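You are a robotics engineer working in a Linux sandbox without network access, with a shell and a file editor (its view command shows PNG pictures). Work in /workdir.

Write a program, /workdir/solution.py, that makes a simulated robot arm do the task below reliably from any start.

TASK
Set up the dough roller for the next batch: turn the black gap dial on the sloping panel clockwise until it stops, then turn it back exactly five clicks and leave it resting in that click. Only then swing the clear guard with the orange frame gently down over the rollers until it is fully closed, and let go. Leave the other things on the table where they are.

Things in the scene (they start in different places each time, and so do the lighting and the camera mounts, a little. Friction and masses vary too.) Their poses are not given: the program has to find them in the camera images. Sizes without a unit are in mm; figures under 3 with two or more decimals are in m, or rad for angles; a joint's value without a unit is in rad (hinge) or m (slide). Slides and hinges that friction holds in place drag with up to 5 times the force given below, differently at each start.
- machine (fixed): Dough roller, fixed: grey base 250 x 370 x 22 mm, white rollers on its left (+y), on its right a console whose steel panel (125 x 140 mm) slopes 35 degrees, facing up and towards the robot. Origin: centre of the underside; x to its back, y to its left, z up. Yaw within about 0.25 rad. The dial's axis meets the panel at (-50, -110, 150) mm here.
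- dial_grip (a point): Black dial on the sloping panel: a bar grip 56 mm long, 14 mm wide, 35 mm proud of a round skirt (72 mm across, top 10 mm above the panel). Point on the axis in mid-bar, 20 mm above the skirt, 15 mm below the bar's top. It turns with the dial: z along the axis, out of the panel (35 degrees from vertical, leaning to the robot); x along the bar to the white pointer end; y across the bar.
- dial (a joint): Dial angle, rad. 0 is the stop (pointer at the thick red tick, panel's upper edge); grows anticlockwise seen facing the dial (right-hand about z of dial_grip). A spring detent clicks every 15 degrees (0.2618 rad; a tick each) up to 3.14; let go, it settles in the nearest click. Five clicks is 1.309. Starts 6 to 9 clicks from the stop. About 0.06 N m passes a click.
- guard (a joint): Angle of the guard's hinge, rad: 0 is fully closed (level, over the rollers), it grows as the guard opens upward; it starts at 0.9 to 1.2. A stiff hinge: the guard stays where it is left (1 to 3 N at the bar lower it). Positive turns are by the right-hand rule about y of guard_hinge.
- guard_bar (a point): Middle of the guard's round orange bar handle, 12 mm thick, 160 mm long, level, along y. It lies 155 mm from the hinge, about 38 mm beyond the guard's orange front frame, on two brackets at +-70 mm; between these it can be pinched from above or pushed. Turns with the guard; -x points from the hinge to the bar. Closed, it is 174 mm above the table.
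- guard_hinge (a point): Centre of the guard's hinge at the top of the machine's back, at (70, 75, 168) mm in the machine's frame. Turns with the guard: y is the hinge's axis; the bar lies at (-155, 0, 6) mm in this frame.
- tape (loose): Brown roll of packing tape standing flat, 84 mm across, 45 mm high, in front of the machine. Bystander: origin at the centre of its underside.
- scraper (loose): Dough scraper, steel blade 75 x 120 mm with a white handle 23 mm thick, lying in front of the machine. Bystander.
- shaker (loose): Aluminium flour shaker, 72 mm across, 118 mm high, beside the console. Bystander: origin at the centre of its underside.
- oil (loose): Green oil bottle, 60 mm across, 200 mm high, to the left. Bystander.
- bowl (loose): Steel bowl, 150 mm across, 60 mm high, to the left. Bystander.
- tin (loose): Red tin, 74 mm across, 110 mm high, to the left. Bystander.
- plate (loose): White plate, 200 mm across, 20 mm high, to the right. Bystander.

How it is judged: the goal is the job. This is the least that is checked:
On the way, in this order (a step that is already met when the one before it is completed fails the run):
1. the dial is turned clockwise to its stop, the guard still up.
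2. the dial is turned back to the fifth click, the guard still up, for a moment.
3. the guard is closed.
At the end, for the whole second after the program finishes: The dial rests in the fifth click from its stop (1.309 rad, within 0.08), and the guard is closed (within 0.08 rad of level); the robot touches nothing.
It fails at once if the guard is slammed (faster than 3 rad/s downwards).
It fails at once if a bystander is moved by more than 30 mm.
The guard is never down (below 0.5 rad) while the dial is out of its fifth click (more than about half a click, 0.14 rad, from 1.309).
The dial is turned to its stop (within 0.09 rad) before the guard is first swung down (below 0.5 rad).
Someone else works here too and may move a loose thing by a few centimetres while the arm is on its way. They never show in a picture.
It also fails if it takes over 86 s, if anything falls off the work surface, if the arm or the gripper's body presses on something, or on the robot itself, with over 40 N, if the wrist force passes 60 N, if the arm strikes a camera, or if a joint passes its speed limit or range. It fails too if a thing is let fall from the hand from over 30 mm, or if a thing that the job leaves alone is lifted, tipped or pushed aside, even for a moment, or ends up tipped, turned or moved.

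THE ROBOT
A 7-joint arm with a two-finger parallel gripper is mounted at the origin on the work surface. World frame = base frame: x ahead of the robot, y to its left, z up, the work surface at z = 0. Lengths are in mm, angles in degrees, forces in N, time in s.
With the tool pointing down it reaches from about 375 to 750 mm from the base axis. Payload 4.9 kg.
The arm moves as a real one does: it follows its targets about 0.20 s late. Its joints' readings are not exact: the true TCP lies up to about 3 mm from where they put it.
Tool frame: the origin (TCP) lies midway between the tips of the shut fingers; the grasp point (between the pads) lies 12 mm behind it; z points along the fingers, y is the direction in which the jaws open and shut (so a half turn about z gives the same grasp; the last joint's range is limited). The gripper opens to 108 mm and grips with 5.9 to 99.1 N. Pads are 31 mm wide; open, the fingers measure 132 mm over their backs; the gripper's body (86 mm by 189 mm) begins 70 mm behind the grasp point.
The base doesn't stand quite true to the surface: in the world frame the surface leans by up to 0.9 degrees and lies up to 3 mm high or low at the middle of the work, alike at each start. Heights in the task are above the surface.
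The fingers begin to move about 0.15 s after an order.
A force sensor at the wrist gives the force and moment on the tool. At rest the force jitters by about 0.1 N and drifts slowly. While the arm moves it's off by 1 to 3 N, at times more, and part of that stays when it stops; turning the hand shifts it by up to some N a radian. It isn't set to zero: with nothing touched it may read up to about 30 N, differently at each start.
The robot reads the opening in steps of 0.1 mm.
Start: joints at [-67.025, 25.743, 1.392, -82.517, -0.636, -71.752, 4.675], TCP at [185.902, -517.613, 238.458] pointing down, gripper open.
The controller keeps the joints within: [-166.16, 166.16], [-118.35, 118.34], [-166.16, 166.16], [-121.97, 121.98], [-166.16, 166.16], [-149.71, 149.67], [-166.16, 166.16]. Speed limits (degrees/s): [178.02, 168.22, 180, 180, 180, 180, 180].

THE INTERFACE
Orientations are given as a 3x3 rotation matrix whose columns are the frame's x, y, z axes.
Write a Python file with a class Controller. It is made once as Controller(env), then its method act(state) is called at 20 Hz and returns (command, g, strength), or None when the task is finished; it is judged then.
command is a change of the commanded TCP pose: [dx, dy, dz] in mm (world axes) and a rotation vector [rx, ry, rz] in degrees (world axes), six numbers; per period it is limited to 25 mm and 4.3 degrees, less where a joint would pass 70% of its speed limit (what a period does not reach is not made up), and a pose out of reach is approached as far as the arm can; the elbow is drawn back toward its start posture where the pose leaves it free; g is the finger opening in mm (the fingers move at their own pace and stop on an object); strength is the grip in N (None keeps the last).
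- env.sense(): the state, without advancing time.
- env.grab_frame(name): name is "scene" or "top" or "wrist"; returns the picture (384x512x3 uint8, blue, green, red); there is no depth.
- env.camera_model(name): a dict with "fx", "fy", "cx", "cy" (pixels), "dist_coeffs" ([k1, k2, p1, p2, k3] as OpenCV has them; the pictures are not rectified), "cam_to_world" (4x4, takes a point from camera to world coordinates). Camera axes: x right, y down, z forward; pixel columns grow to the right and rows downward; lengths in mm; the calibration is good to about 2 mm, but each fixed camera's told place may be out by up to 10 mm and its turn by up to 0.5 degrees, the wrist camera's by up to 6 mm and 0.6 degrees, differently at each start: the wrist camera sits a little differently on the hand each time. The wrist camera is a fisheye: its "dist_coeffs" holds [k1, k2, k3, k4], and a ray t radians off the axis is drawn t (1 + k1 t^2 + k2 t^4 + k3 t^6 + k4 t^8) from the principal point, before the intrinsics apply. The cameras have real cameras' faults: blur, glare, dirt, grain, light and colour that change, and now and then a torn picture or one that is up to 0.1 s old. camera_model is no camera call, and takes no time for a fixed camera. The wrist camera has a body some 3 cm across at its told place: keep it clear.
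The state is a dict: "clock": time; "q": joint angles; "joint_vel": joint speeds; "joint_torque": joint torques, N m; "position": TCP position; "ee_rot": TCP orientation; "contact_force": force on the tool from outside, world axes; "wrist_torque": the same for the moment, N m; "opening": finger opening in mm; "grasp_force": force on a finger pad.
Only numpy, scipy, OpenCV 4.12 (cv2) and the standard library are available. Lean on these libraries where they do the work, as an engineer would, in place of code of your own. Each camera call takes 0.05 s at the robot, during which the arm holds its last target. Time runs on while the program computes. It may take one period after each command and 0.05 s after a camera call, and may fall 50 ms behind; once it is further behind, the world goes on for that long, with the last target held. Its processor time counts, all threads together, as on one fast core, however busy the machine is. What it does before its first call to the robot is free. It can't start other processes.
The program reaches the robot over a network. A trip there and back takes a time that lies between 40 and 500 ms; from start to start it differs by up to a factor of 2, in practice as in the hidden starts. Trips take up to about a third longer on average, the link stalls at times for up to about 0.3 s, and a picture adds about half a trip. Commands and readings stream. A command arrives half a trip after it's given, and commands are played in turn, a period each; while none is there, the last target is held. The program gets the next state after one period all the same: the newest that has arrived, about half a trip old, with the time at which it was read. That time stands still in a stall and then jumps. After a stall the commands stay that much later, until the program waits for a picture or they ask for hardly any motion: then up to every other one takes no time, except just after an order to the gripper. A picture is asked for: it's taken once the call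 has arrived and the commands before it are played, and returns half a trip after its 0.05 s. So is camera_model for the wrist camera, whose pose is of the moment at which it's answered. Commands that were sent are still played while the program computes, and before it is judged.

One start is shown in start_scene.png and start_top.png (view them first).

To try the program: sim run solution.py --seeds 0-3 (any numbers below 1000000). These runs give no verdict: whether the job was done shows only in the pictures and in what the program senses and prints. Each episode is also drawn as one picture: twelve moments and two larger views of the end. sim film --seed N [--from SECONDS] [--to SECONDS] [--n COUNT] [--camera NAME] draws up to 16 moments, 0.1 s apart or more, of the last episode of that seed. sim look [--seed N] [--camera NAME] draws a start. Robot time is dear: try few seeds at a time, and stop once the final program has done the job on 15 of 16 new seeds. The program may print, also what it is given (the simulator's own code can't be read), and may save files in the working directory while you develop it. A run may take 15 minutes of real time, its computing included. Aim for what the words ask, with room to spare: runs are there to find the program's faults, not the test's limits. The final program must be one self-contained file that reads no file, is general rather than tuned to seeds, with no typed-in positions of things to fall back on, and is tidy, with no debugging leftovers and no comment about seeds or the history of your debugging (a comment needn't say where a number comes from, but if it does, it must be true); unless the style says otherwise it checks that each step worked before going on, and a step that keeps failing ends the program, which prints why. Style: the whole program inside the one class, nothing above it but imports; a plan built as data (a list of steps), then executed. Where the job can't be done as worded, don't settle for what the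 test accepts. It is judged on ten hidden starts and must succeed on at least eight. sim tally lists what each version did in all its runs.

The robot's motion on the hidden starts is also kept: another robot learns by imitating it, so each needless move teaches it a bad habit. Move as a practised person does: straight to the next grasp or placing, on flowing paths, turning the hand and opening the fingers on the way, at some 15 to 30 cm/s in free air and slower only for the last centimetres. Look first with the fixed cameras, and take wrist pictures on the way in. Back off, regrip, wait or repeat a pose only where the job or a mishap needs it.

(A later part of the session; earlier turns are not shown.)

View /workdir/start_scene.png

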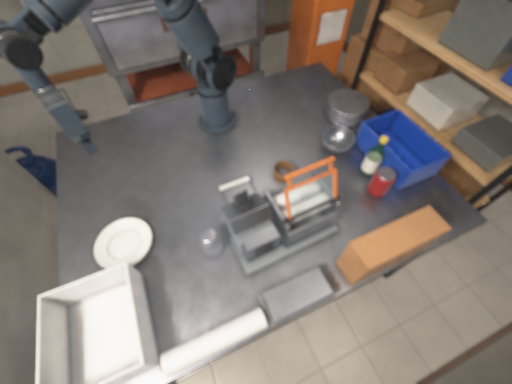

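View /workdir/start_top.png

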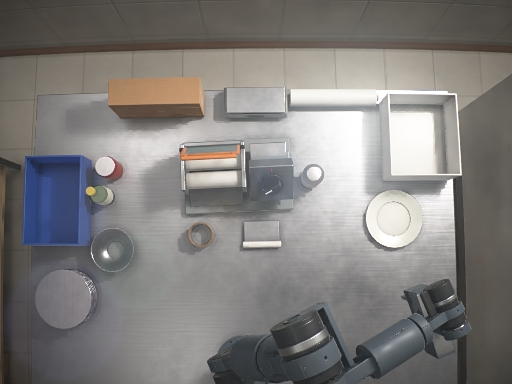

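```bash
cd /workdir; cat > solution.py <<'E'
import cv2
import numpy as np
from scipy import ndimage, optimize
from scipy.spatial.transform import Rotation


class Controller:
    """Sets the dough roller's gap dial to its fifth click, then closes the guard.

    Lengths are in mm and angles in rad. A hand pose is the vector
    (x, y, z, heading, tilt, spin): the hand points down, leans back from its
    heading by the tilt, and is spun about its own axis the way the dial counts.
    """

    class StepFailed(Exception):
        """A step did not get its result."""

    PERIOD = 0.05

    # The machine, in its own frame.
    DIAL_FOOT = np.array([-50.0, -110.0, 150.0])
    PANEL_TILT = np.radians(35)
    SKIRT_RADIUS, SKIRT_TOP, GRIP_TOP, GRIP_WIDTH = 36.0, 10.0, 45.0, 14.0
    CLICK = np.radians(15)
    START_CLICKS = np.arange(6, 10)
    HINGE = np.array([70.0, 75.0, 168.0])
    BAR = np.array([-155.0, 0.0, 6.0])
    BAR_WIDTH = 12.0
    # The guard's orange rods in the hinge's frame (bar, front, sides, brackets) and their radii.
    RODS = np.array([[[-155, -76, 6], [-155, 76, 6]], [[-114, -84, 5.5], [-114, 84, 5.5]],
                     [[-114, -84, 5.5], [-12, -84, 5.5]], [[-114, 84, 5.5], [-12, 84, 5.5]],
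                     [[-114, -70, 5.5], [-155, -70, 6]], [[-114, 70, 5.5], [-155, 70, 6]]])
    ROD_RADII = np.array([6, 4.5, 4.5, 4.5, 4, 4])

    # The arm: each joint's axis, and the link that follows it.
    AXES = np.array([[0, 0, 1], [0, 1, 0], [0, 0, 1], [0, -1, 0], [0, 0, 1], [0, -1, 0], [0, 0, 1.0]])
    LINKS = np.array([[0, 83.28, 293.03], [0, 0, 0], [0, -72.56, 460.12], [0, 0, 0],
                      [0, -50.44, 364.9], [0, 0, 0], [0, 0, 353.97]])
    ELBOW_LIMIT = np.radians(121.5)
    PAD_DEPTH = 12.0
    # A finger's outline as the wrist camera sees it: tool x, distance behind the pad, tool z.
    FINGER = np.array([[-15.5, 0, -14], [-15.5, 0, 0], [12.5, 0, 0], [15.5, 1.5, 0],
                       [15.5, 5.5, 0], [15.5, 12, -30]])

    # How the job is done.
    DIAL_TCP_HEIGHT = 20.0
    LOOK_HEIGHT = 80.0
    GUARD_TILT = np.radians(18)
    FREE_SPEED, FREE_TURN = 290.0, np.radians(78)
    BUMP_FORCE, JAM_FORCE = 14.0, 38.0
    TRIES = 3

    def __init__(self, env):
        self.env = env
        self.state = env.sense()
        self.position, self.rotation = self.state["position"].copy(), self.state["ee_rot"].copy()
        self.pose = self.measured_pose(spin_near=0.0)
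        self.opening, self.strength = self.state["opening"], None
        self.force_zero = self.state["contact_force"].copy()
        # Each step: what it is for, its method, the method's arguments.
        self.plan = [
            ("find the machine", self.find_machine, {}),
            ("calibrate the wrist camera", self.calibrate_wrist_camera, {}),
            ("reach over the dial", self.reach_over_dial, {"opening": 56}),
            ("locate the dial", self.locate_dial, {}),
            ("take hold of the dial", self.take_dial, {"opening": 36, "strength": 18}),
            ("turn the dial to its stop", self.turn_to_stop, {}),
            ("turn the dial back", self.turn_back, {"clicks": 5}),
            ("let go of the dial", self.let_go, {"opening": 38}),
            ("take hold of the guard", self.take_guard, {"strength": 25}),
            ("swing the guard down", self.swing_guard_down, {}),
            ("let go of the guard", self.let_go, {"opening": 30}),
            ("withdraw", self.withdraw, {"distance": 70}),
            ("see that the guard is closed", self.check_guard, {}),
        ]
        self.commands = self.execute()

    def act(self, state):
        self.state = state
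        return next(self.commands, None)

    def execute(self):
        """Runs the plan. A step that moves yields one command a period."""
        for name, step, arguments in self.plan:
            try:
                yield from step(**arguments) or ()
            except self.StepFailed as reason:
                print(f"Stopped, could not {name}: {reason}")
                return
        print("Done: the dial rests in its fifth click and the guard is closed.")

    # ---------------------------------------------------------------- steps

    def find_machine(self):
        """Machine pose, guard angle and the dial's click, from the fixed cameras."""
        self.cameras = {name: self.env.camera_model(name) for name in ("top", "scene")}
        for _ in range(self.TRIES):
            pictures = {name: self.env.grab_frame(name) for name in self.cameras}
            match = self.fit_guard(pictures)
            if max(match) > 0.8 and min(match) > 0.5:
                break
        if max(match) < 0.7 or min(match) < 0.3 or not 0.75 < self.guard_angle < 1.35:
            raise self.StepFailed("the open orange guard is not seen clearly")
        self.dial_angle = self.fit_dial(pictures["top"], self.cameras["top"], reach=8, spread=4.5)[1]

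    def calibrate_wrist_camera(self):
        """Corrects the camera's place on the hand by where it sees the open fingers."""
        camera = self.env.camera_model("wrist")
        camera["cam_to_world"] = np.linalg.inv(self.tool_frame(self.env.sense())) @ camera["cam_to_world"]
        for _ in range(self.TRIES):
            offset, match = self.fit_fingers(self.env.grab_frame("wrist"), camera, self.state["opening"])
            if match > 0.75:
                camera["cam_to_world"][:3, 3] += offset
                break
        else:
            print("The fingers are not seen clearly: the wrist camera's told place is used.")
        self.wrist_camera = camera

    def reach_over_dial(self, opening):
        """Swings round to the dial, the hand whichever way round leaves the last joint room."""
        at_stop = self.dial_pose(0.0, self.DIAL_TCP_HEIGHT)
        self.half_turn = -np.pi if self.predict_joints(at_stop)[6] < np.radians(-25) else 0.0
        self.opening = opening
        goal = self.dial_pose(self.dial_angle + self.half_turn, self.LOOK_HEIGHT)
        middle = (self.pose + goal) / 2
        middle[:2] *= np.linalg.norm(goal[:2]) * 1.12 / np.linalg.norm(middle[:2])
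        middle[2] += 40
        yield from self.travel([middle, goal])

    def locate_dial(self):
        """Corrects the machine's place by the wrist camera's view of the dial."""
        for _ in range(self.TRIES):
            yield from self.settle()
            picture = self.env.grab_frame("wrist")
            self.state = self.env.sense()
            mount = self.wrist_camera["cam_to_world"]
            camera = dict(self.wrist_camera, cam_to_world=self.tool_frame(self.state) @ mount)
            shift, angle, match = self.fit_dial(picture, camera, reach=24, spread=2.2)
            if match > 0.6:
                self.origin = self.origin + self.level_shift(shift, camera)
                self.dial_angle = angle
                self.adopt_measured_pose()
                return
        raise self.StepFailed("the wrist camera does not see it")

    def take_dial(self, opening, strength):
        self.opening = opening
        self.tare()
        spin = self.dial_angle + self.half_turn
        above = self.dial_pose(spin, self.GRIP_TOP + 15)
        goal = self.dial_pose(spin, self.DIAL_TCP_HEIGHT)
        yield from self.travel([above, above, goal], speed=110, limit=self.BUMP_FORCE)
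        yield from self.grip(self.GRIP_WIDTH, strength)

    def turn_to_stop(self):
        """Turns briskly to near the red tick, then slowly on until the stop is felt."""
        self.feel = []
        slow, slow_from = np.radians(14), self.half_turn + np.radians(7)
        last = self.half_turn - np.radians(14)
        yield from self.turn(slow_from, np.radians(65), end_speed=slow)
        while self.pose[5] > last:
            yield self.turn_step(-slow * self.PERIOD)
            angle, torque = np.array(self.feel).T
            before = (angle > angle[-1] + np.radians(2)) & (angle < angle[-1] + np.radians(20))
            if before.any() and torque[-1] - np.median(torque[before]) > 0.2:
                self.stop_spin = angle[-1]
                return
        raise self.StepFailed("no stop is felt at the red tick")

    def turn_back(self, clicks):
        goal = self.half_turn + clicks * self.CLICK
        yield from self.turn(goal, np.radians(50))
        for _ in range(6):
            yield self.turn_step(0.0)

    def let_go(self, opening):
        held = self.state["opening"]
        self.opening = opening
        for _ in range(40):
            yield self.command(self.pose)
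            if self.state["opening"] > held + 2:
                return
        raise self.StepFailed("the fingers do not open")

    def take_guard(self, strength):
        goal = self.guard_pose(self.guard_angle)
        out = self.backed_off(self.pose, 120)
        yield from self.travel([self.backed_off(self.pose, 70), out, self.backed_off(goal, 150),
                                self.backed_off(goal, 60), goal], speed=250, limit=self.BUMP_FORCE)
        self.tare()
        yield from self.grip(self.BAR_WIDTH, strength)

    def swing_guard_down(self):
        """Carries the bar round the hinge, slowly at the end, until the guard is felt to seat."""
        offset = self.pose - self.guard_pose(self.guard_angle)
        slow, slow_from = 0.1, 0.06
        angles = self.guard_angle - self.profile(self.guard_angle - slow_from, 0.65, end_speed=slow)
        angles = np.r_[angles, np.arange(slow_from, -0.14, -slow * self.PERIOD)[1:]]
        drag = []
        for angle in angles:
            turn = self.turn_about(2, self.yaw) @ self.turn_about(1, max(angle, 0.0))
            radial, opening_way = turn[:, 0], turn[:, 2]
            offset[:3] += self.give_way(radial[None])
            yield self.command(self.guard_pose(angle) + offset)
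            self.check_hold(self.BAR_WIDTH)
            drag.append(self.force() @ opening_way)
            if angle < slow_from and drag[-1] > np.median(drag[-20:-3]) + 4:
                self.pose[:3] = self.state["position"]
                return
        raise self.StepFailed("the guard is not felt to seat")

    def withdraw(self, distance):
        yield from self.travel([self.backed_off(self.pose, distance)], speed=170)

    def check_guard(self):
        angles = np.arange(-0.1, 1.2, 0.02)
        for _ in range(self.TRIES):
            orange = self.orangeness(self.env.grab_frame("scene"))
            camera = self.cameras["scene"]
            scores = []
            for angle in angles:
                rods = self.rods(self.seen_origin, self.yaw, angle)
                points = np.linspace(rods[:, 0], rods[:, 1], 12)
                scores.append(self.sample(orange, self.project(camera, points)).mean())
            angle = angles[np.argmax(scores)]
            if angle < 0.08:
                return
        raise self.StepFailed(f"it is seen {angle:.2f} rad open")

    # --------------------------------------------------------------- motion

    def command(self, pose):
        """The command that takes the hand's target to a pose."""
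        rotation = self.hand_rotation(pose)
        turn = Rotation.from_matrix(rotation @ self.rotation.T).as_rotvec(degrees=True)
        change = np.r_[pose[:3] - self.position, turn]
        self.pose, self.position, self.rotation = pose.copy(), pose[:3].copy(), rotation
        return change, self.opening, self.strength

    def profile(self, length, speed, end_speed=0.0, ramp=0.45):
        """Distance covered by the end of each period, on a smooth run from rest."""
        ramp = min(ramp, length / speed)
        duration = (length - end_speed * ramp / 2) / speed + ramp
        t = np.linspace(0, duration, int(np.ceil(duration / self.PERIOD)) + 2)[1:-1]
        rise, fall = (np.sin(np.clip(x / ramp, 0, 1) * np.pi / 2) ** 2 for x in (t, duration - t))
        covered = np.cumsum(rise * (end_speed + (speed - end_speed) * fall))
        return covered * length / covered[-1]

    def travel(self, control_poses, speed=FREE_SPEED, limit=JAM_FORCE):
        """Follows the Bezier curve from the present pose to the last control pose."""
        u = np.linspace(0, 1, 120)
        path = BPoly(np.array([self.pose, *control_poses])[:, None], [0, 1])(u)
        turns = Rotation.from_matrix([self.hand_rotation(pose) for pose in path])
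        times = np.maximum(np.linalg.norm(np.diff(path[:, :3], axis=0), axis=1) / speed,
                           (turns[1:] * turns[:-1].inv()).magnitude() / self.FREE_TURN)
        times = np.r_[0, np.cumsum(times + 1e-6)]
        for t in self.profile(times[-1], 1.0, ramp=0.7):
            yield self.command(np.array([np.interp(t, times, column) for column in path.T]))
            if np.linalg.norm(self.force()) > limit:
                raise self.StepFailed("the hand has run into something")

    def settle(self):
        for _ in range(40):
            yield self.command(self.pose)
            if np.abs(self.state["joint_vel"]).max() < 3:
                return
        raise self.StepFailed("the arm does not come to rest")

    def grip(self, width, strength):
        """Closes on a bar, giving way sideways so that it ends up midway between the fingers."""
        self.opening, self.strength = 0.0, strength
        for _ in range(50):
            pose = self.pose.copy()
            pose[:3] += self.give_way(self.rotation.T[1:2])
            yield self.command(pose)
            if self.state["opening"] < width + 2 and self.state["grasp_force"] > strength / 2:
                break
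        self.check_hold(width)

    def turn(self, spin, speed, end_speed=0.0):
        way = spin - self.pose[5]
        for step in np.diff(self.profile(abs(way), speed, end_speed), prepend=0):
            yield self.turn_step(np.sign(way) * step)

    def turn_step(self, step):
        """One period of turning the dial: keeps to its axis by force and notes its torque."""
        self.check_hold(self.GRIP_WIDTH)
        torque = -self.state["wrist_torque"] @ self.state["ee_rot"][:, 2]
        self.feel.append((self.measured_pose(self.pose[5])[5], torque))
        pose = self.pose.copy()
        pose[:3] += self.give_way(self.rotation.T[:2])
        pose[5] += step
        return self.command(pose)

    def give_way(self, directions):
        """A period's yielding to the force along some directions, beyond the sensor's drift."""
        force = directions @ self.force()
        return (force - np.clip(force, -2.5, 2.5)) @ directions * 0.15 * self.PERIOD

    def check_hold(self, width):
        if not width - 3 < self.state["opening"] < width + 6:
            raise self.StepFailed(f"the fingers are {self.state['opening']:.1f} mm apart, not on the bar")
        if np.linalg.norm(self.force()) > self.JAM_FORCE:
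            raise self.StepFailed("the force on the hand is too high")

    def force(self):
        return self.state["contact_force"] - self.force_zero

    def tare(self):
        self.force_zero = self.state["contact_force"].copy()

    def adopt_measured_pose(self):
        """With the arm at rest, forgets any part of the commands that it could not follow."""
        self.pose = self.measured_pose(self.pose[5])
        self.position, self.rotation = self.state["position"].copy(), self.state["ee_rot"].copy()

    # ------------------------------------------------------------- geometry

    @staticmethod
    def turn_about(axis, angle):
        return cv2.Rodrigues(np.eye(3)[axis] * angle)[0]

    @staticmethod
    def tool_frame(state):
        return np.block([[state["ee_rot"], state["position"][:, None]], [np.eye(4)[3]]])

    def hand_rotation(self, pose):
        heading, tilt, spin = pose[3:]
        return self.turn_about(2, heading) @ self.turn_about(1, -tilt) @ self.turn_about(2, spin) * [1, -1, -1]

    def measured_pose(self, spin_near):
        position, rotation = self.state["position"], self.state["ee_rot"]
        lean = np.linalg.norm(rotation[:2, 2])
        x, y = rotation[:2, 2] if lean > 0.05 else position[:2]
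        pose = np.r_[position, np.arctan2(y, x), np.arcsin(lean), spin_near]
        rest = self.hand_rotation(pose).T @ rotation
        pose[5] += np.arctan2(-rest[1, 0], rest[0, 0])
        return pose

    def backed_off(self, pose, distance):
        return pose - distance * np.r_[self.hand_rotation(pose)[:, 2], 0, 0, 0]

    def panel_frame(self):
        """The dial's foot and the panel's axes: up the slope, to the left, out of the panel."""
        yaw = self.turn_about(2, self.yaw)
        return self.origin + yaw @ self.DIAL_FOOT, yaw @ self.turn_about(1, -self.PANEL_TILT)

    def dial_pose(self, spin, height):
        foot, axes = self.panel_frame()
        return np.r_[foot + height * axes[:, 2], self.yaw, self.PANEL_TILT, spin]

    def guard_pose(self, angle):
        bar = self.origin + self.turn_about(2, self.yaw) @ (self.HINGE + self.turn_about(1, angle) @ self.BAR)
        pose = np.r_[bar, self.yaw, self.GUARD_TILT, np.pi / 2 + self.half_turn]
        return self.backed_off(pose, -self.PAD_DEPTH)

    def rods(self, origin, yaw, angle):
        return (self.RODS @ self.turn_about(1, angle).T + self.HINGE) @ self.turn_about(2, yaw).T + origin

    def level_shift(self, shift, camera):
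        """The shift along the table that looks to a camera like a shift along the panel."""
        foot, axes = self.panel_frame()
        shift = axes[:, :2] @ shift
        ray = foot + shift + self.SKIRT_TOP * axes[:, 2] - camera["cam_to_world"][:3, 3]
        return shift - ray * shift[2] / ray[2]

    def predict_joints(self, pose):
        """Joint angles for a pose, the elbow swung aside only as far as its limit demands."""
        goal = self.hand_rotation(pose) * [-1, -1, 1]

        def error(free, swivel):
            position, rotation = np.zeros(3), np.eye(3)
            for axis, link, angle in zip(self.AXES, self.LINKS, np.insert(free, 2, swivel)):
                rotation = rotation @ cv2.Rodrigues(axis * angle)[0]
                position = position + rotation @ link
            return np.r_[(position - pose[:3]) / 500, cv2.Rodrigues(rotation @ goal.T)[0].ravel()]

        free, joints = np.radians([40, 35, -112, 70, -25, -50]), None
        for swivel in np.radians(np.linspace(-60, 5, 9)):
            fit = optimize.least_squares(error, free, args=(swivel,), method="lm", max_nfev=80)
            if joints is not None and (fit.cost > 1e-6 or abs(fit.x[2]) > self.ELBOW_LIMIT):
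                break
            free, joints = fit.x, np.insert(fit.x, 2, swivel)
        return joints

    # --------------------------------------------------------------- vision

    @staticmethod
    def project(camera, points):
        frame, k = camera["cam_to_world"], camera["dist_coeffs"]
        local = (points - frame[:3, 3]) @ frame[:3, :3]
        radius = np.linalg.norm(local[..., :2], axis=-1, keepdims=True) + 1e-9
        fisheye = len(k) == 4
        t = np.arctan2(radius, local[..., 2:]) if fisheye else radius / local[..., 2:]
        drawn = local[..., :2] / radius * t * (1 + k[0] * t ** 2 + k[1] * t ** 4)
        return drawn * [camera["fx"], camera["fy"]] + [camera["cx"], camera["cy"]]

    @staticmethod
    def sample(image, pixels):
        return ndimage.map_coordinates(image, [pixels[..., 1], pixels[..., 0]], order=1, mode="nearest")

    @staticmethod
    def grid(*axes):
        return np.stack(np.meshgrid(*axes, indexing="ij"), axis=-1).reshape(-1, len(axes))

    @staticmethod
    def brightness(picture):
        """Log brightness, without hot pixels."""
        grey = cv2.cvtColor(picture, cv2.COLOR_BGR2GRAY)
        median = cv2.medianBlur(grey, 3)
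        grey = np.where(cv2.absdiff(grey, median) > 60, median, grey)
        return np.log(cv2.GaussianBlur(grey.astype(np.float32), (0, 0), 0.6) + 40)

    @staticmethod
    def orangeness(picture):
        """High on thin red and orange things."""
        _, green, red = cv2.split(cv2.GaussianBlur(picture.astype(np.float32), (0, 0), 0.7))
        tint = np.clip((red - green) / (red + 25), -0.1, 1)
        return cv2.morphologyEx(tint, cv2.MORPH_TOPHAT, np.ones((11, 11), np.uint8))

    def draw_guard(self, camera, rods, pixels):
        """How much of each pixel the guard's rods cover, blurred as the cameras blur."""
        ends = self.project(camera, rods)
        along, offset = ends[:, 1] - ends[:, 0], pixels[:, None] - ends[:, 0]
        share = np.clip(np.einsum("prk,rk->pr", offset, along) / (along ** 2).sum(-1), 0, 1)
        gap = offset - share[..., None] * along
        frame = camera["cam_to_world"]
        radii = self.ROD_RADII * camera["fx"] / ((rods.mean(1) - frame[:3, 3]) @ frame[:3, 2])
        return special.expit(1.6 * (radii - np.hypot(gap[..., 0], gap[..., 1])).max(1))

    def match_guard(self, camera, orange, rods, reach):
        """Slides a drawing of the guard over a picture: the best score and its shift in pixels."""
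        ends = self.project(camera, rods).reshape(-1, 2)
        low, high = ends.min(0).astype(int) - 6, ends.max(0).astype(int) + 7
        drawing = self.draw_guard(camera, rods, self.grid(*map(np.arange, low, high)))
        drawing = (drawing - drawing.mean()).reshape(high - low).T.astype(np.float32)
        corner = np.maximum(low - reach, 0)
        window = orange[corner[1]:high[1] + reach, corner[0]:high[0] + reach]
        scores = cv2.matchTemplate(window, drawing / np.linalg.norm(drawing), cv2.TM_CCORR)
        _, score, _, place = cv2.minMaxLoc(scores)
        return score, corner + place - low

    def fit_guard(self, pictures):
        """Fits the guard to both fixed cameras, each free to be off by a few pixels.

        Sets the machine's pose and the guard's angle; returns each picture's correlation.
        """
        orange = {name: self.orangeness(picture) for name, picture in pictures.items()}
        top, scene = self.cameras["top"], self.cameras["scene"]
        centre, axis = top["cam_to_world"][:3, 3], top["cam_to_world"][:3, 2]
        middle = centre - axis * centre[2] / axis[2]
        guesses = self.grid(np.linspace(-0.25, 0.25, 6), [0.95, 1.13])
        found = [self.match_guard(top, orange["top"], self.rods(middle, *guess), 110) for guess in guesses]
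        best = np.argmax([score for score, _ in found])

        def guard_pixel(xy):
            return self.project(top, self.rods([*xy, 0], *guesses[best])).mean((0, 1))

        seen_at = guard_pixel(middle[:2]) + found[best][1]
        xy = optimize.least_squares(lambda xy: guard_pixel(xy) - seen_at, middle[:2]).x
        rods = self.rods([*xy, 0], *guesses[best])
        shifts = np.array([[0, 0], self.match_guard(scene, orange["scene"], rods, 14)[1]])

        views = []
        for (name, camera), shift in zip(self.cameras.items(), shifts):
            ends = self.project(camera, rods).reshape(-1, 2)
            pixels = self.grid(*map(np.arange, ends.min(0).astype(int) - 8, ends.max(0).astype(int) + 9))
            pixels = pixels[self.draw_guard(camera, rods, pixels) > 1e-5] + shift
            views.append((camera, pixels, self.unit_contrast(self.sample(orange[name], pixels))))

        def mismatches(x):
            rods = self.rods([x[0], x[1], 0], x[2], x[3])
            return [self.unit_contrast(self.draw_guard(camera, rods, pixels - shift)) - seen
                    for (camera, pixels, seen), shift in zip(views, x[4:].reshape(2, 2))]

        x = optimize.least_squares(lambda x: np.r_[30 * np.concatenate(mismatches(x)), x[4:] / [3, 3, 2.2, 2.2]],
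                                   np.r_[xy, guesses[best], shifts.ravel()],
                                   x_scale=[3, 3, 0.02, 0.02, 1, 1, 1, 1], ftol=1e-3, max_nfev=12).x
        self.origin = self.seen_origin = np.r_[x[:2], 0.0]
        self.yaw, self.guard_angle = x[2:4]
        for camera, shift in zip(self.cameras.values(), x[4:].reshape(2, 2)):
            camera["cx"], camera["cy"] = camera["cx"] + shift[0], camera["cy"] + shift[1]
        return [1 - mismatch @ mismatch / 2 for mismatch in mismatches(x)]

    @staticmethod
    def unit_contrast(values):
        values = values - values.mean()
        return values / (np.linalg.norm(values) + 1e-9)

    def fit_fingers(self, picture, camera, opening):
        """The camera's offset that lays the fingers' outline on the picture, and how well it does."""
        grey = self.brightness(picture)
        points, normals = [], []
        for side in (-1, 1):
            corners = (self.FINGER + [0, opening / 2, 0]) * [1, side, 1]
            for a, b in zip(corners[:-1], corners[1:]):
                count = max(3, int(np.linalg.norm(b - a) / 4))
                dx, dy = self.project(camera, b) - self.project(camera, a)
                points += list(np.linspace(a, b, 2 * count + 1)[1::2])
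                normals += [side * np.array([dy, -dx]) / np.hypot(dx, dy)] * count
        points, normals = np.array(points), 1.3 * np.array(normals)

        def contrast(offsets):
            pixels = self.project(camera, points - offsets[:, None])
            return self.sample(grey, pixels + normals) - self.sample(grey, pixels - normals)

        best = np.zeros(3)
        for step, count in ((1.5, 6), (0.4, 4)):
            offsets = best + self.grid(*[step * np.arange(-count, count + 1)] * 3)
            best = offsets[np.argmax(np.arcsinh(contrast(offsets) / 0.1).mean(1))]
        return best, np.mean(contrast(best[None]) > 0.04)

    def fit_dial(self, picture, camera, reach, spread):
        """Finds the dial by its dark skirt, white pointer and red tick, looking up to reach mm aside.

        Edges are tested spread mm to either side. Returns the dial's shift along
        the panel, its angle, and the share of its rim and pointer that is seen.
        """
        grey, red = self.brightness(picture), self.orangeness(picture)
        foot, axes = self.panel_frame()
        around = np.linspace(0, 2 * np.pi, 40, endpoint=False)
        outward = np.c_[np.cos(around), np.sin(around), np.zeros_like(around)]
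        far_side = outward @ axes.T @ (camera["cam_to_world"][:3, 3] - foot) < self.SKIRT_RADIUS
        rim = self.SKIRT_RADIUS * outward + np.outer(far_side, [0, 0, self.SKIRT_TOP])
        stripe = np.linspace([5, 0, self.GRIP_TOP], [25, 0, self.GRIP_TOP], 7)
        tick = np.linspace([44, 0, 0], [52, 0, 0], 3)
        angles = self.START_CLICKS * self.CLICK

        def evidence(shifts):
            def at(image, points):
                places = foot + shifts @ axes.T[:2]
                return self.sample(image, self.project(camera, places[:, None] + points @ axes.T))

            edge = at(grey, rim + spread * outward) - at(grey, rim - spread * outward)
            pointers = []
            for angle in angles:
                turn = self.turn_about(2, angle)
                centre, left, right = (at(grey, (stripe + [0, side * (spread + 2.5), 0]) @ turn.T)
                                       for side in (0, 1, -1))
                pointers.append(centre - (left + right) / 2 - np.abs(left - right) / 4)
            return edge, np.array(pointers), at(red, tick).mean(1)

        best = np.zeros(2)
        for steps in (np.arange(-reach, reach + 1, 2.0), np.linspace(-2, 2, 11)):
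            shifts = best + self.grid(steps, steps)
            edge, pointers, redness = evidence(shifts)
            score = (np.arcsinh(edge / 0.1).mean(1) + 0.4 * np.arcsinh(pointers / 0.1).mean(2)
                     + 0.15 * np.arcsinh(redness / 0.1))
            click, place = np.unravel_index(np.argmax(score), score.shape)
            best = shifts[place]
        return best, angles[click], np.mean(np.r_[edge[place], pointers[click, place]] > 0.04)
E
sed -i 's/^from scipy import ndimage, optimize$/from scipy import ndimage, optimize, special\nfrom scipy.interpolate import BPoly/' solution.py
cat > t4.py <<'E'
import pickle,glob,cv2,numpy as np,time,copy
from solution import Controller as C
np.set_printoptions(precision=2,suppress=True,linewidth=170)
MT=np.array([[0,-0.97231,-0.2337,71.2],[1,0,0,13.9],[0,-0.2337,0.97231,-189.18],[0,0,0,1]])
def mk(d):
    c=C.__new__(C);c.cameras={n:copy.deepcopy(d[n+'_m']) for n in('top','scene')};m=c.fit_guard({n:d[n] for n in c.cameras});return c,m
if __name__=='__main__':
  P0=[pickle.load(open(f,'rb')) for f in sorted(glob.glob('data/p0_*'))]
  for d in P0:
    t=time.time();c,m=mk(d);t1=time.time();r=c.fit_dial(d['top'],c.cameras['top'],8,4.5);t2=time.time();q=c.predict_joints(c.dial_pose(0,20));t3=time.time()
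    print(c.origin[:2],'%.3f %.3f'%(c.yaw,c.guard_angle),np.array(m),r[0],round(r[1]/c.CLICK),'%.2f'%r[2],np.degrees(q).round(),np.array([t1-t,t2-t1,t3-t2]))
  o=[]
  for d in P0[:8]:
    cam=dict(d['wrist_m'],cam_to_world=MT.copy());t=time.time();off,m=c.fit_fingers(d['wrist'],cam,107.5);print(off,m,time.time()-t);d['off']=off
    im=cv2.resize((255*(d['wrist'][190:250,150:340]/255.)**.7).astype(np.uint8),None,fx=5,fy=5,interpolation=cv2.INTER_CUBIC)
    for s in(-1,1):
      u=(c.project(cam,(c.FINGER+[0,53.75,0])*[1,s,1]-off)-[150,190]+.5)*5-.5;cv2.polylines(im,[u.round().astype(np.int32)],False,(0,0,255))
    o.append(im)
  cv2.imwrite('z.png',cv2.vconcat([cv2.hconcat(o[i:i+2]) for i in(0,2,4,6)]))
  for f in sorted(glob.glob('data/p1_*')):
    d=pickle.load(open(f,'rb'));c,m=mk(d);d0=min(P0[:8],key=lambda e:abs(e['top_m']['cam_to_world']-d['top_m']['cam_to_world']).sum());print(c.origin,d0['off'])
    for w in d['w']:
      out=[]
      for off in (0,d0['off']):
        M=MT.copy();M[:3,3]+=off;cam=dict(w[1],cam_to_world=c.tool_frame(w[2])@M);t=time.time();r=c.fit_dial(w[0],cam,24,2.2);out+=[r[0],round(r[1]/c.CLICK),'%.2f'%r[2]]
      print('   ',*out,time.time()-t)
E
OMP_NUM_THREADS=1 python3 t4.py
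```

View /workdir/z.png

```text
[660.02  67.21] -0.234 1.148 [0.86 0.32] [ 4.4 -4. ] 9 0.98 [  31.   26.  -28. -119.  -12.   -5.   34.] [0.24 0.02 0.08]
[643.93  16.38] 0.066 0.918 [0.57 0.21] [-1.6 -0.4] 9 0.96 [ -15.   19.    5. -115.   29.  -14.  -41.] [0.18 0.02 0.07]
[665.31  20.94] -0.224 0.943 [0.82 0.69] [-2.  -0.4] 8 0.98 [  17.   23.  -19. -119.   -8.   -5.   22.] [0.21 0.02 0.12]
[621.68 -27.69] 0.041 0.952 [0.51 0.84] [ 0.  -2.4] 9 0.94 [ -22.   18.    5. -116.   37.  -17.  -53.] [0.2  0.02 0.06]
[649.61  62.23] 0.194 1.053 [0.75 0.69] [ 0.8 -2.4] 8 0.91 [ -13.   21.    5. -111.   33.  -18.  -49.] [0.23 0.02 0.08]
[632.4   58.34] 0.181 0.906 [0.91 0.74] [-1.2 -0.4] 6 0.94 [ -14.   19.    5. -114.   35.  -17.  -51.] [0.21 0.02 0.08]
[650.26 -39.11] 0.218 1.097 [0.92 0.87] [ 2.8 -1.6] 8 0.91 [ -26.   24.    5. -104.   40.  -28.  -67.] [0.21 0.02 0.09]
[643.5   -8.94] -0.062 1.036 [0.84 0.9 ] [ 1.2 -1.2] 9 0.98 [ -14.   17.    5. -120.   13.   -9.  -18.] [0.17 0.02 0.08]
[664.67  76.05] -0.063 1.105 [0.39 0.47] [ 2.  -2.4] 7 0.96 [  12.   22.  -11. -117.    2.   -7.    5.] [0.19 0.02 0.09]
[618.54  45.59] 0.240 0.954 [0.8  0.77] [-0.4 -0.8] 7 0.89 [ -18.   19.    5. -113.   41.  -21.  -62.] [0.16 0.02 0.08]
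[615.53 -26.73] -0.154 1.156 [0.9  0.34] [ 4.  -1.6] 7 0.94 [  -1.   17.  -11. -120.   28.   -9.  -28.] [0.19 0.02 0.07]
[647.17 -49.99] -0.239 1.017 [0.26 0.81] [ 1.2 -0.4] 9 0.87 [   1.   20.  -11. -119.    9.   -7.   -3.] [0.2  0.02 0.07]
[669.03 -20.33] -0.189 0.960 [0.65 0.75] [ 0.4 -2.4] 8 0.96 [  -4.   20.   -3. -121.  -20.   -5.   24.] [0.18 0.02 0.11]
[629.63  -1.24] 0.012 1.125 [0.76 0.87] [ 2.4 -2.8] 8 0.96 [ -16.   17.    5. -118.   28.  -12.  -39.] [0.21 0.02 0.07]
[638.38  76.42] 0.138 0.906 [0.53 0.68] [-2.8 -0.4] 7 0.98 [  -9.   18.    5. -116.   27.  -13.  -37.] [0.18 0.02 0.07]
[664.75 -14.65] -0.094 1.161 [0.63 0.71] [ 2.8 -2.8] 6 0.98 [ -13.   19.    5. -119.    1.   -8.   -4.] [0.23 0.02 0.07]
[653.18 -26.91] 0.007 1.039 [0.66 0.15] [-0.4 -2. ] 8 0.94 [ -19.   20.    5. -113.   28.  -15.  -41.] [0.23 0.02 0.08]
[672.12 -18.47] 0.090 0.903 [0.88 0.51] [-2.   0.4] 6 1.00 [ -20.   23.    5. -108.   32.  -19.  -48.] [0.2  0.01 0.07]
[666.08   7.05] -0.114 1.144 [0.95 0.88] [ 3.2 -0.4] 9 0.91 [  -2.   20.   -3. -118.    0.   -7.    1.] [0.23 0.02 0.09]
[609.12  15.09] -0.238 1.027 [0.79 0.33] [ 1.2 -1.2] 9 0.96 [  29.   23.  -36. -119.   38.   -9.  -22.] [0.2  0.02 0.06]
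[664.8  -26.36] -0.072 0.900 [0.19 0.48] [-4.8 -1.6] 6 1.00 [ -15.   19.    5. -116.   13.  -10.  -19.] [0.22 0.02 0.07]
[633.42 -22.11] 0.103 1.118 [0.76 0.53] [ 0.4 -0.4] 8 0.96 [ -23.   20.    5. -112.   38.  -20.  -57.] [0.16 0.01 0.08]
[652.63 -40.  ] 0.164 0.930 [0.34 0.66] [-2.   1.2] 6 0.96 [ -25.   23.    5. -106.   38.  -25.  -62.] [0.15 0.01 0.07]
[632.22  -8.16] -0.073 1.214 [-0.06  0.67] [ 3.6 -2.4] 8 0.94 [  -7.   18.   -3. -118.   25.  -10.  -29.] [0.22 0.02 0.08]
[634.89  32.13] -0.248 0.961 [0.65 0.27] [-2.4 -1.2] 8 0.87 [  32.   26.  -36. -116.   31.   -9.  -11.] [0.18 0.02 0.05]
[637.62  24.19] 0.230 0.940 [0.78 0.78] [-2.8  0. ] 6 0.94 [ -20.   21.    5. -110.   39.  -23.  -62.] [0.22 0.02 0.07]
[665.64  36.37] 0.118 0.933 [0.85 0.91] [-2.8 -0.8] 7 0.91 [ -13.   21.    5. -111.   28.  -16.  -41.] [0.18 0.01 0.06]
[631.57  45.47] 0.041 1.017 [0.49 0.7 ] [-0.8 -0.4] 8 0.96 [ -10.   16.    5. -120.   19.  -10.  -26.] [0.17 0.01 0.08]
[ 3.  -1.5  7.5] 1.0 0.0532073974609375
[1.9 3.8 5.2] 1.0 0.05641293525695801
[-1.1 -0.4  1.5] 0.9347826086956522 0.057977914810180664
[-0.8  0.   7.9] 1.0 0.059717416763305664
[ 3.7 -0.4  3.8] 1.0 0.03699302673339844
[-4.9 -1.1  0.8] 0.9782608695652174 0.035455942153930664
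[0.4 1.5 5.2] 1.0 0.036179304122924805
[ 0.4 -2.3  9.4] 1.0 0.03759455680847168
[621.68 -27.69   0.  ] [-0.8  0.   7.9]
    [-0.4  4.8] 9 0.91 [-0.8  3.2] 9 0.89 0.022366762161254883
    [-4.4  4.4] 9 0.91 [-3.2  4. ] 9 0.91 0.025277137756347656
    [-2.   0.8] 9 0.96 [-2.   2.4] 9 0.98 0.03058457374572754
    [-1.6  0.4] 9 0.91 [-1.6  2.4] 9 0.94 0.02866387367248535
[643.93  16.38   0.  ] [1.9 3.8 5.2]
    [ 4.4 -6. ] 9 0.91 [  2.4 -10.8] 9 0.94 0.021780967712402344
    [-2. -6.] 9 0.89 [  1.2 -10. ] 9 0.89 0.024700164794921875
    [ -2.4 -14.8] 9 0.91 [  0.8 -10. ] 9 0.89 0.028519630432128906
    [ -1.6 -15.2] 9 0.83 [  1.2 -10. ] 9 0.83 0.029353857040405273
[649.61  62.23   0.  ] [ 3.7 -0.4  3.8]
    [-2.4  3.6] 8 0.94 [ 0.4 -0.4] 8 0.94 0.029382705688476562
    [-4.4  0. ] 8 0.91 [0.4 0. ] 8 0.91 0.021700143814086914
    [ 2.4 -2.8] 8 0.98 [0.8 1.2] 8 0.94 0.021229267120361328
    [ 2.8 -3.2] 8 0.85 [1.6 0.8] 8 0.89 0.02952742576599121
[660.02  67.21   0.  ] [ 3.  -1.5  7.5]
    [-3.2  3.2] 9 0.85 [ 4.4 -1.6] 9 0.60 0.030385255813598633
    [-4.4  0.8] 9 0.96 [0.8 1.6] 9 0.94 0.027874469757080078
    [ 1.2 -1.6] 9 0.96 [-2.   3.6] 9 0.96 0.025856494903564453
    [ 2.  -1.2] 9 0.89 [-0.8  3.6] 9 0.87 0.03171896934509277
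```

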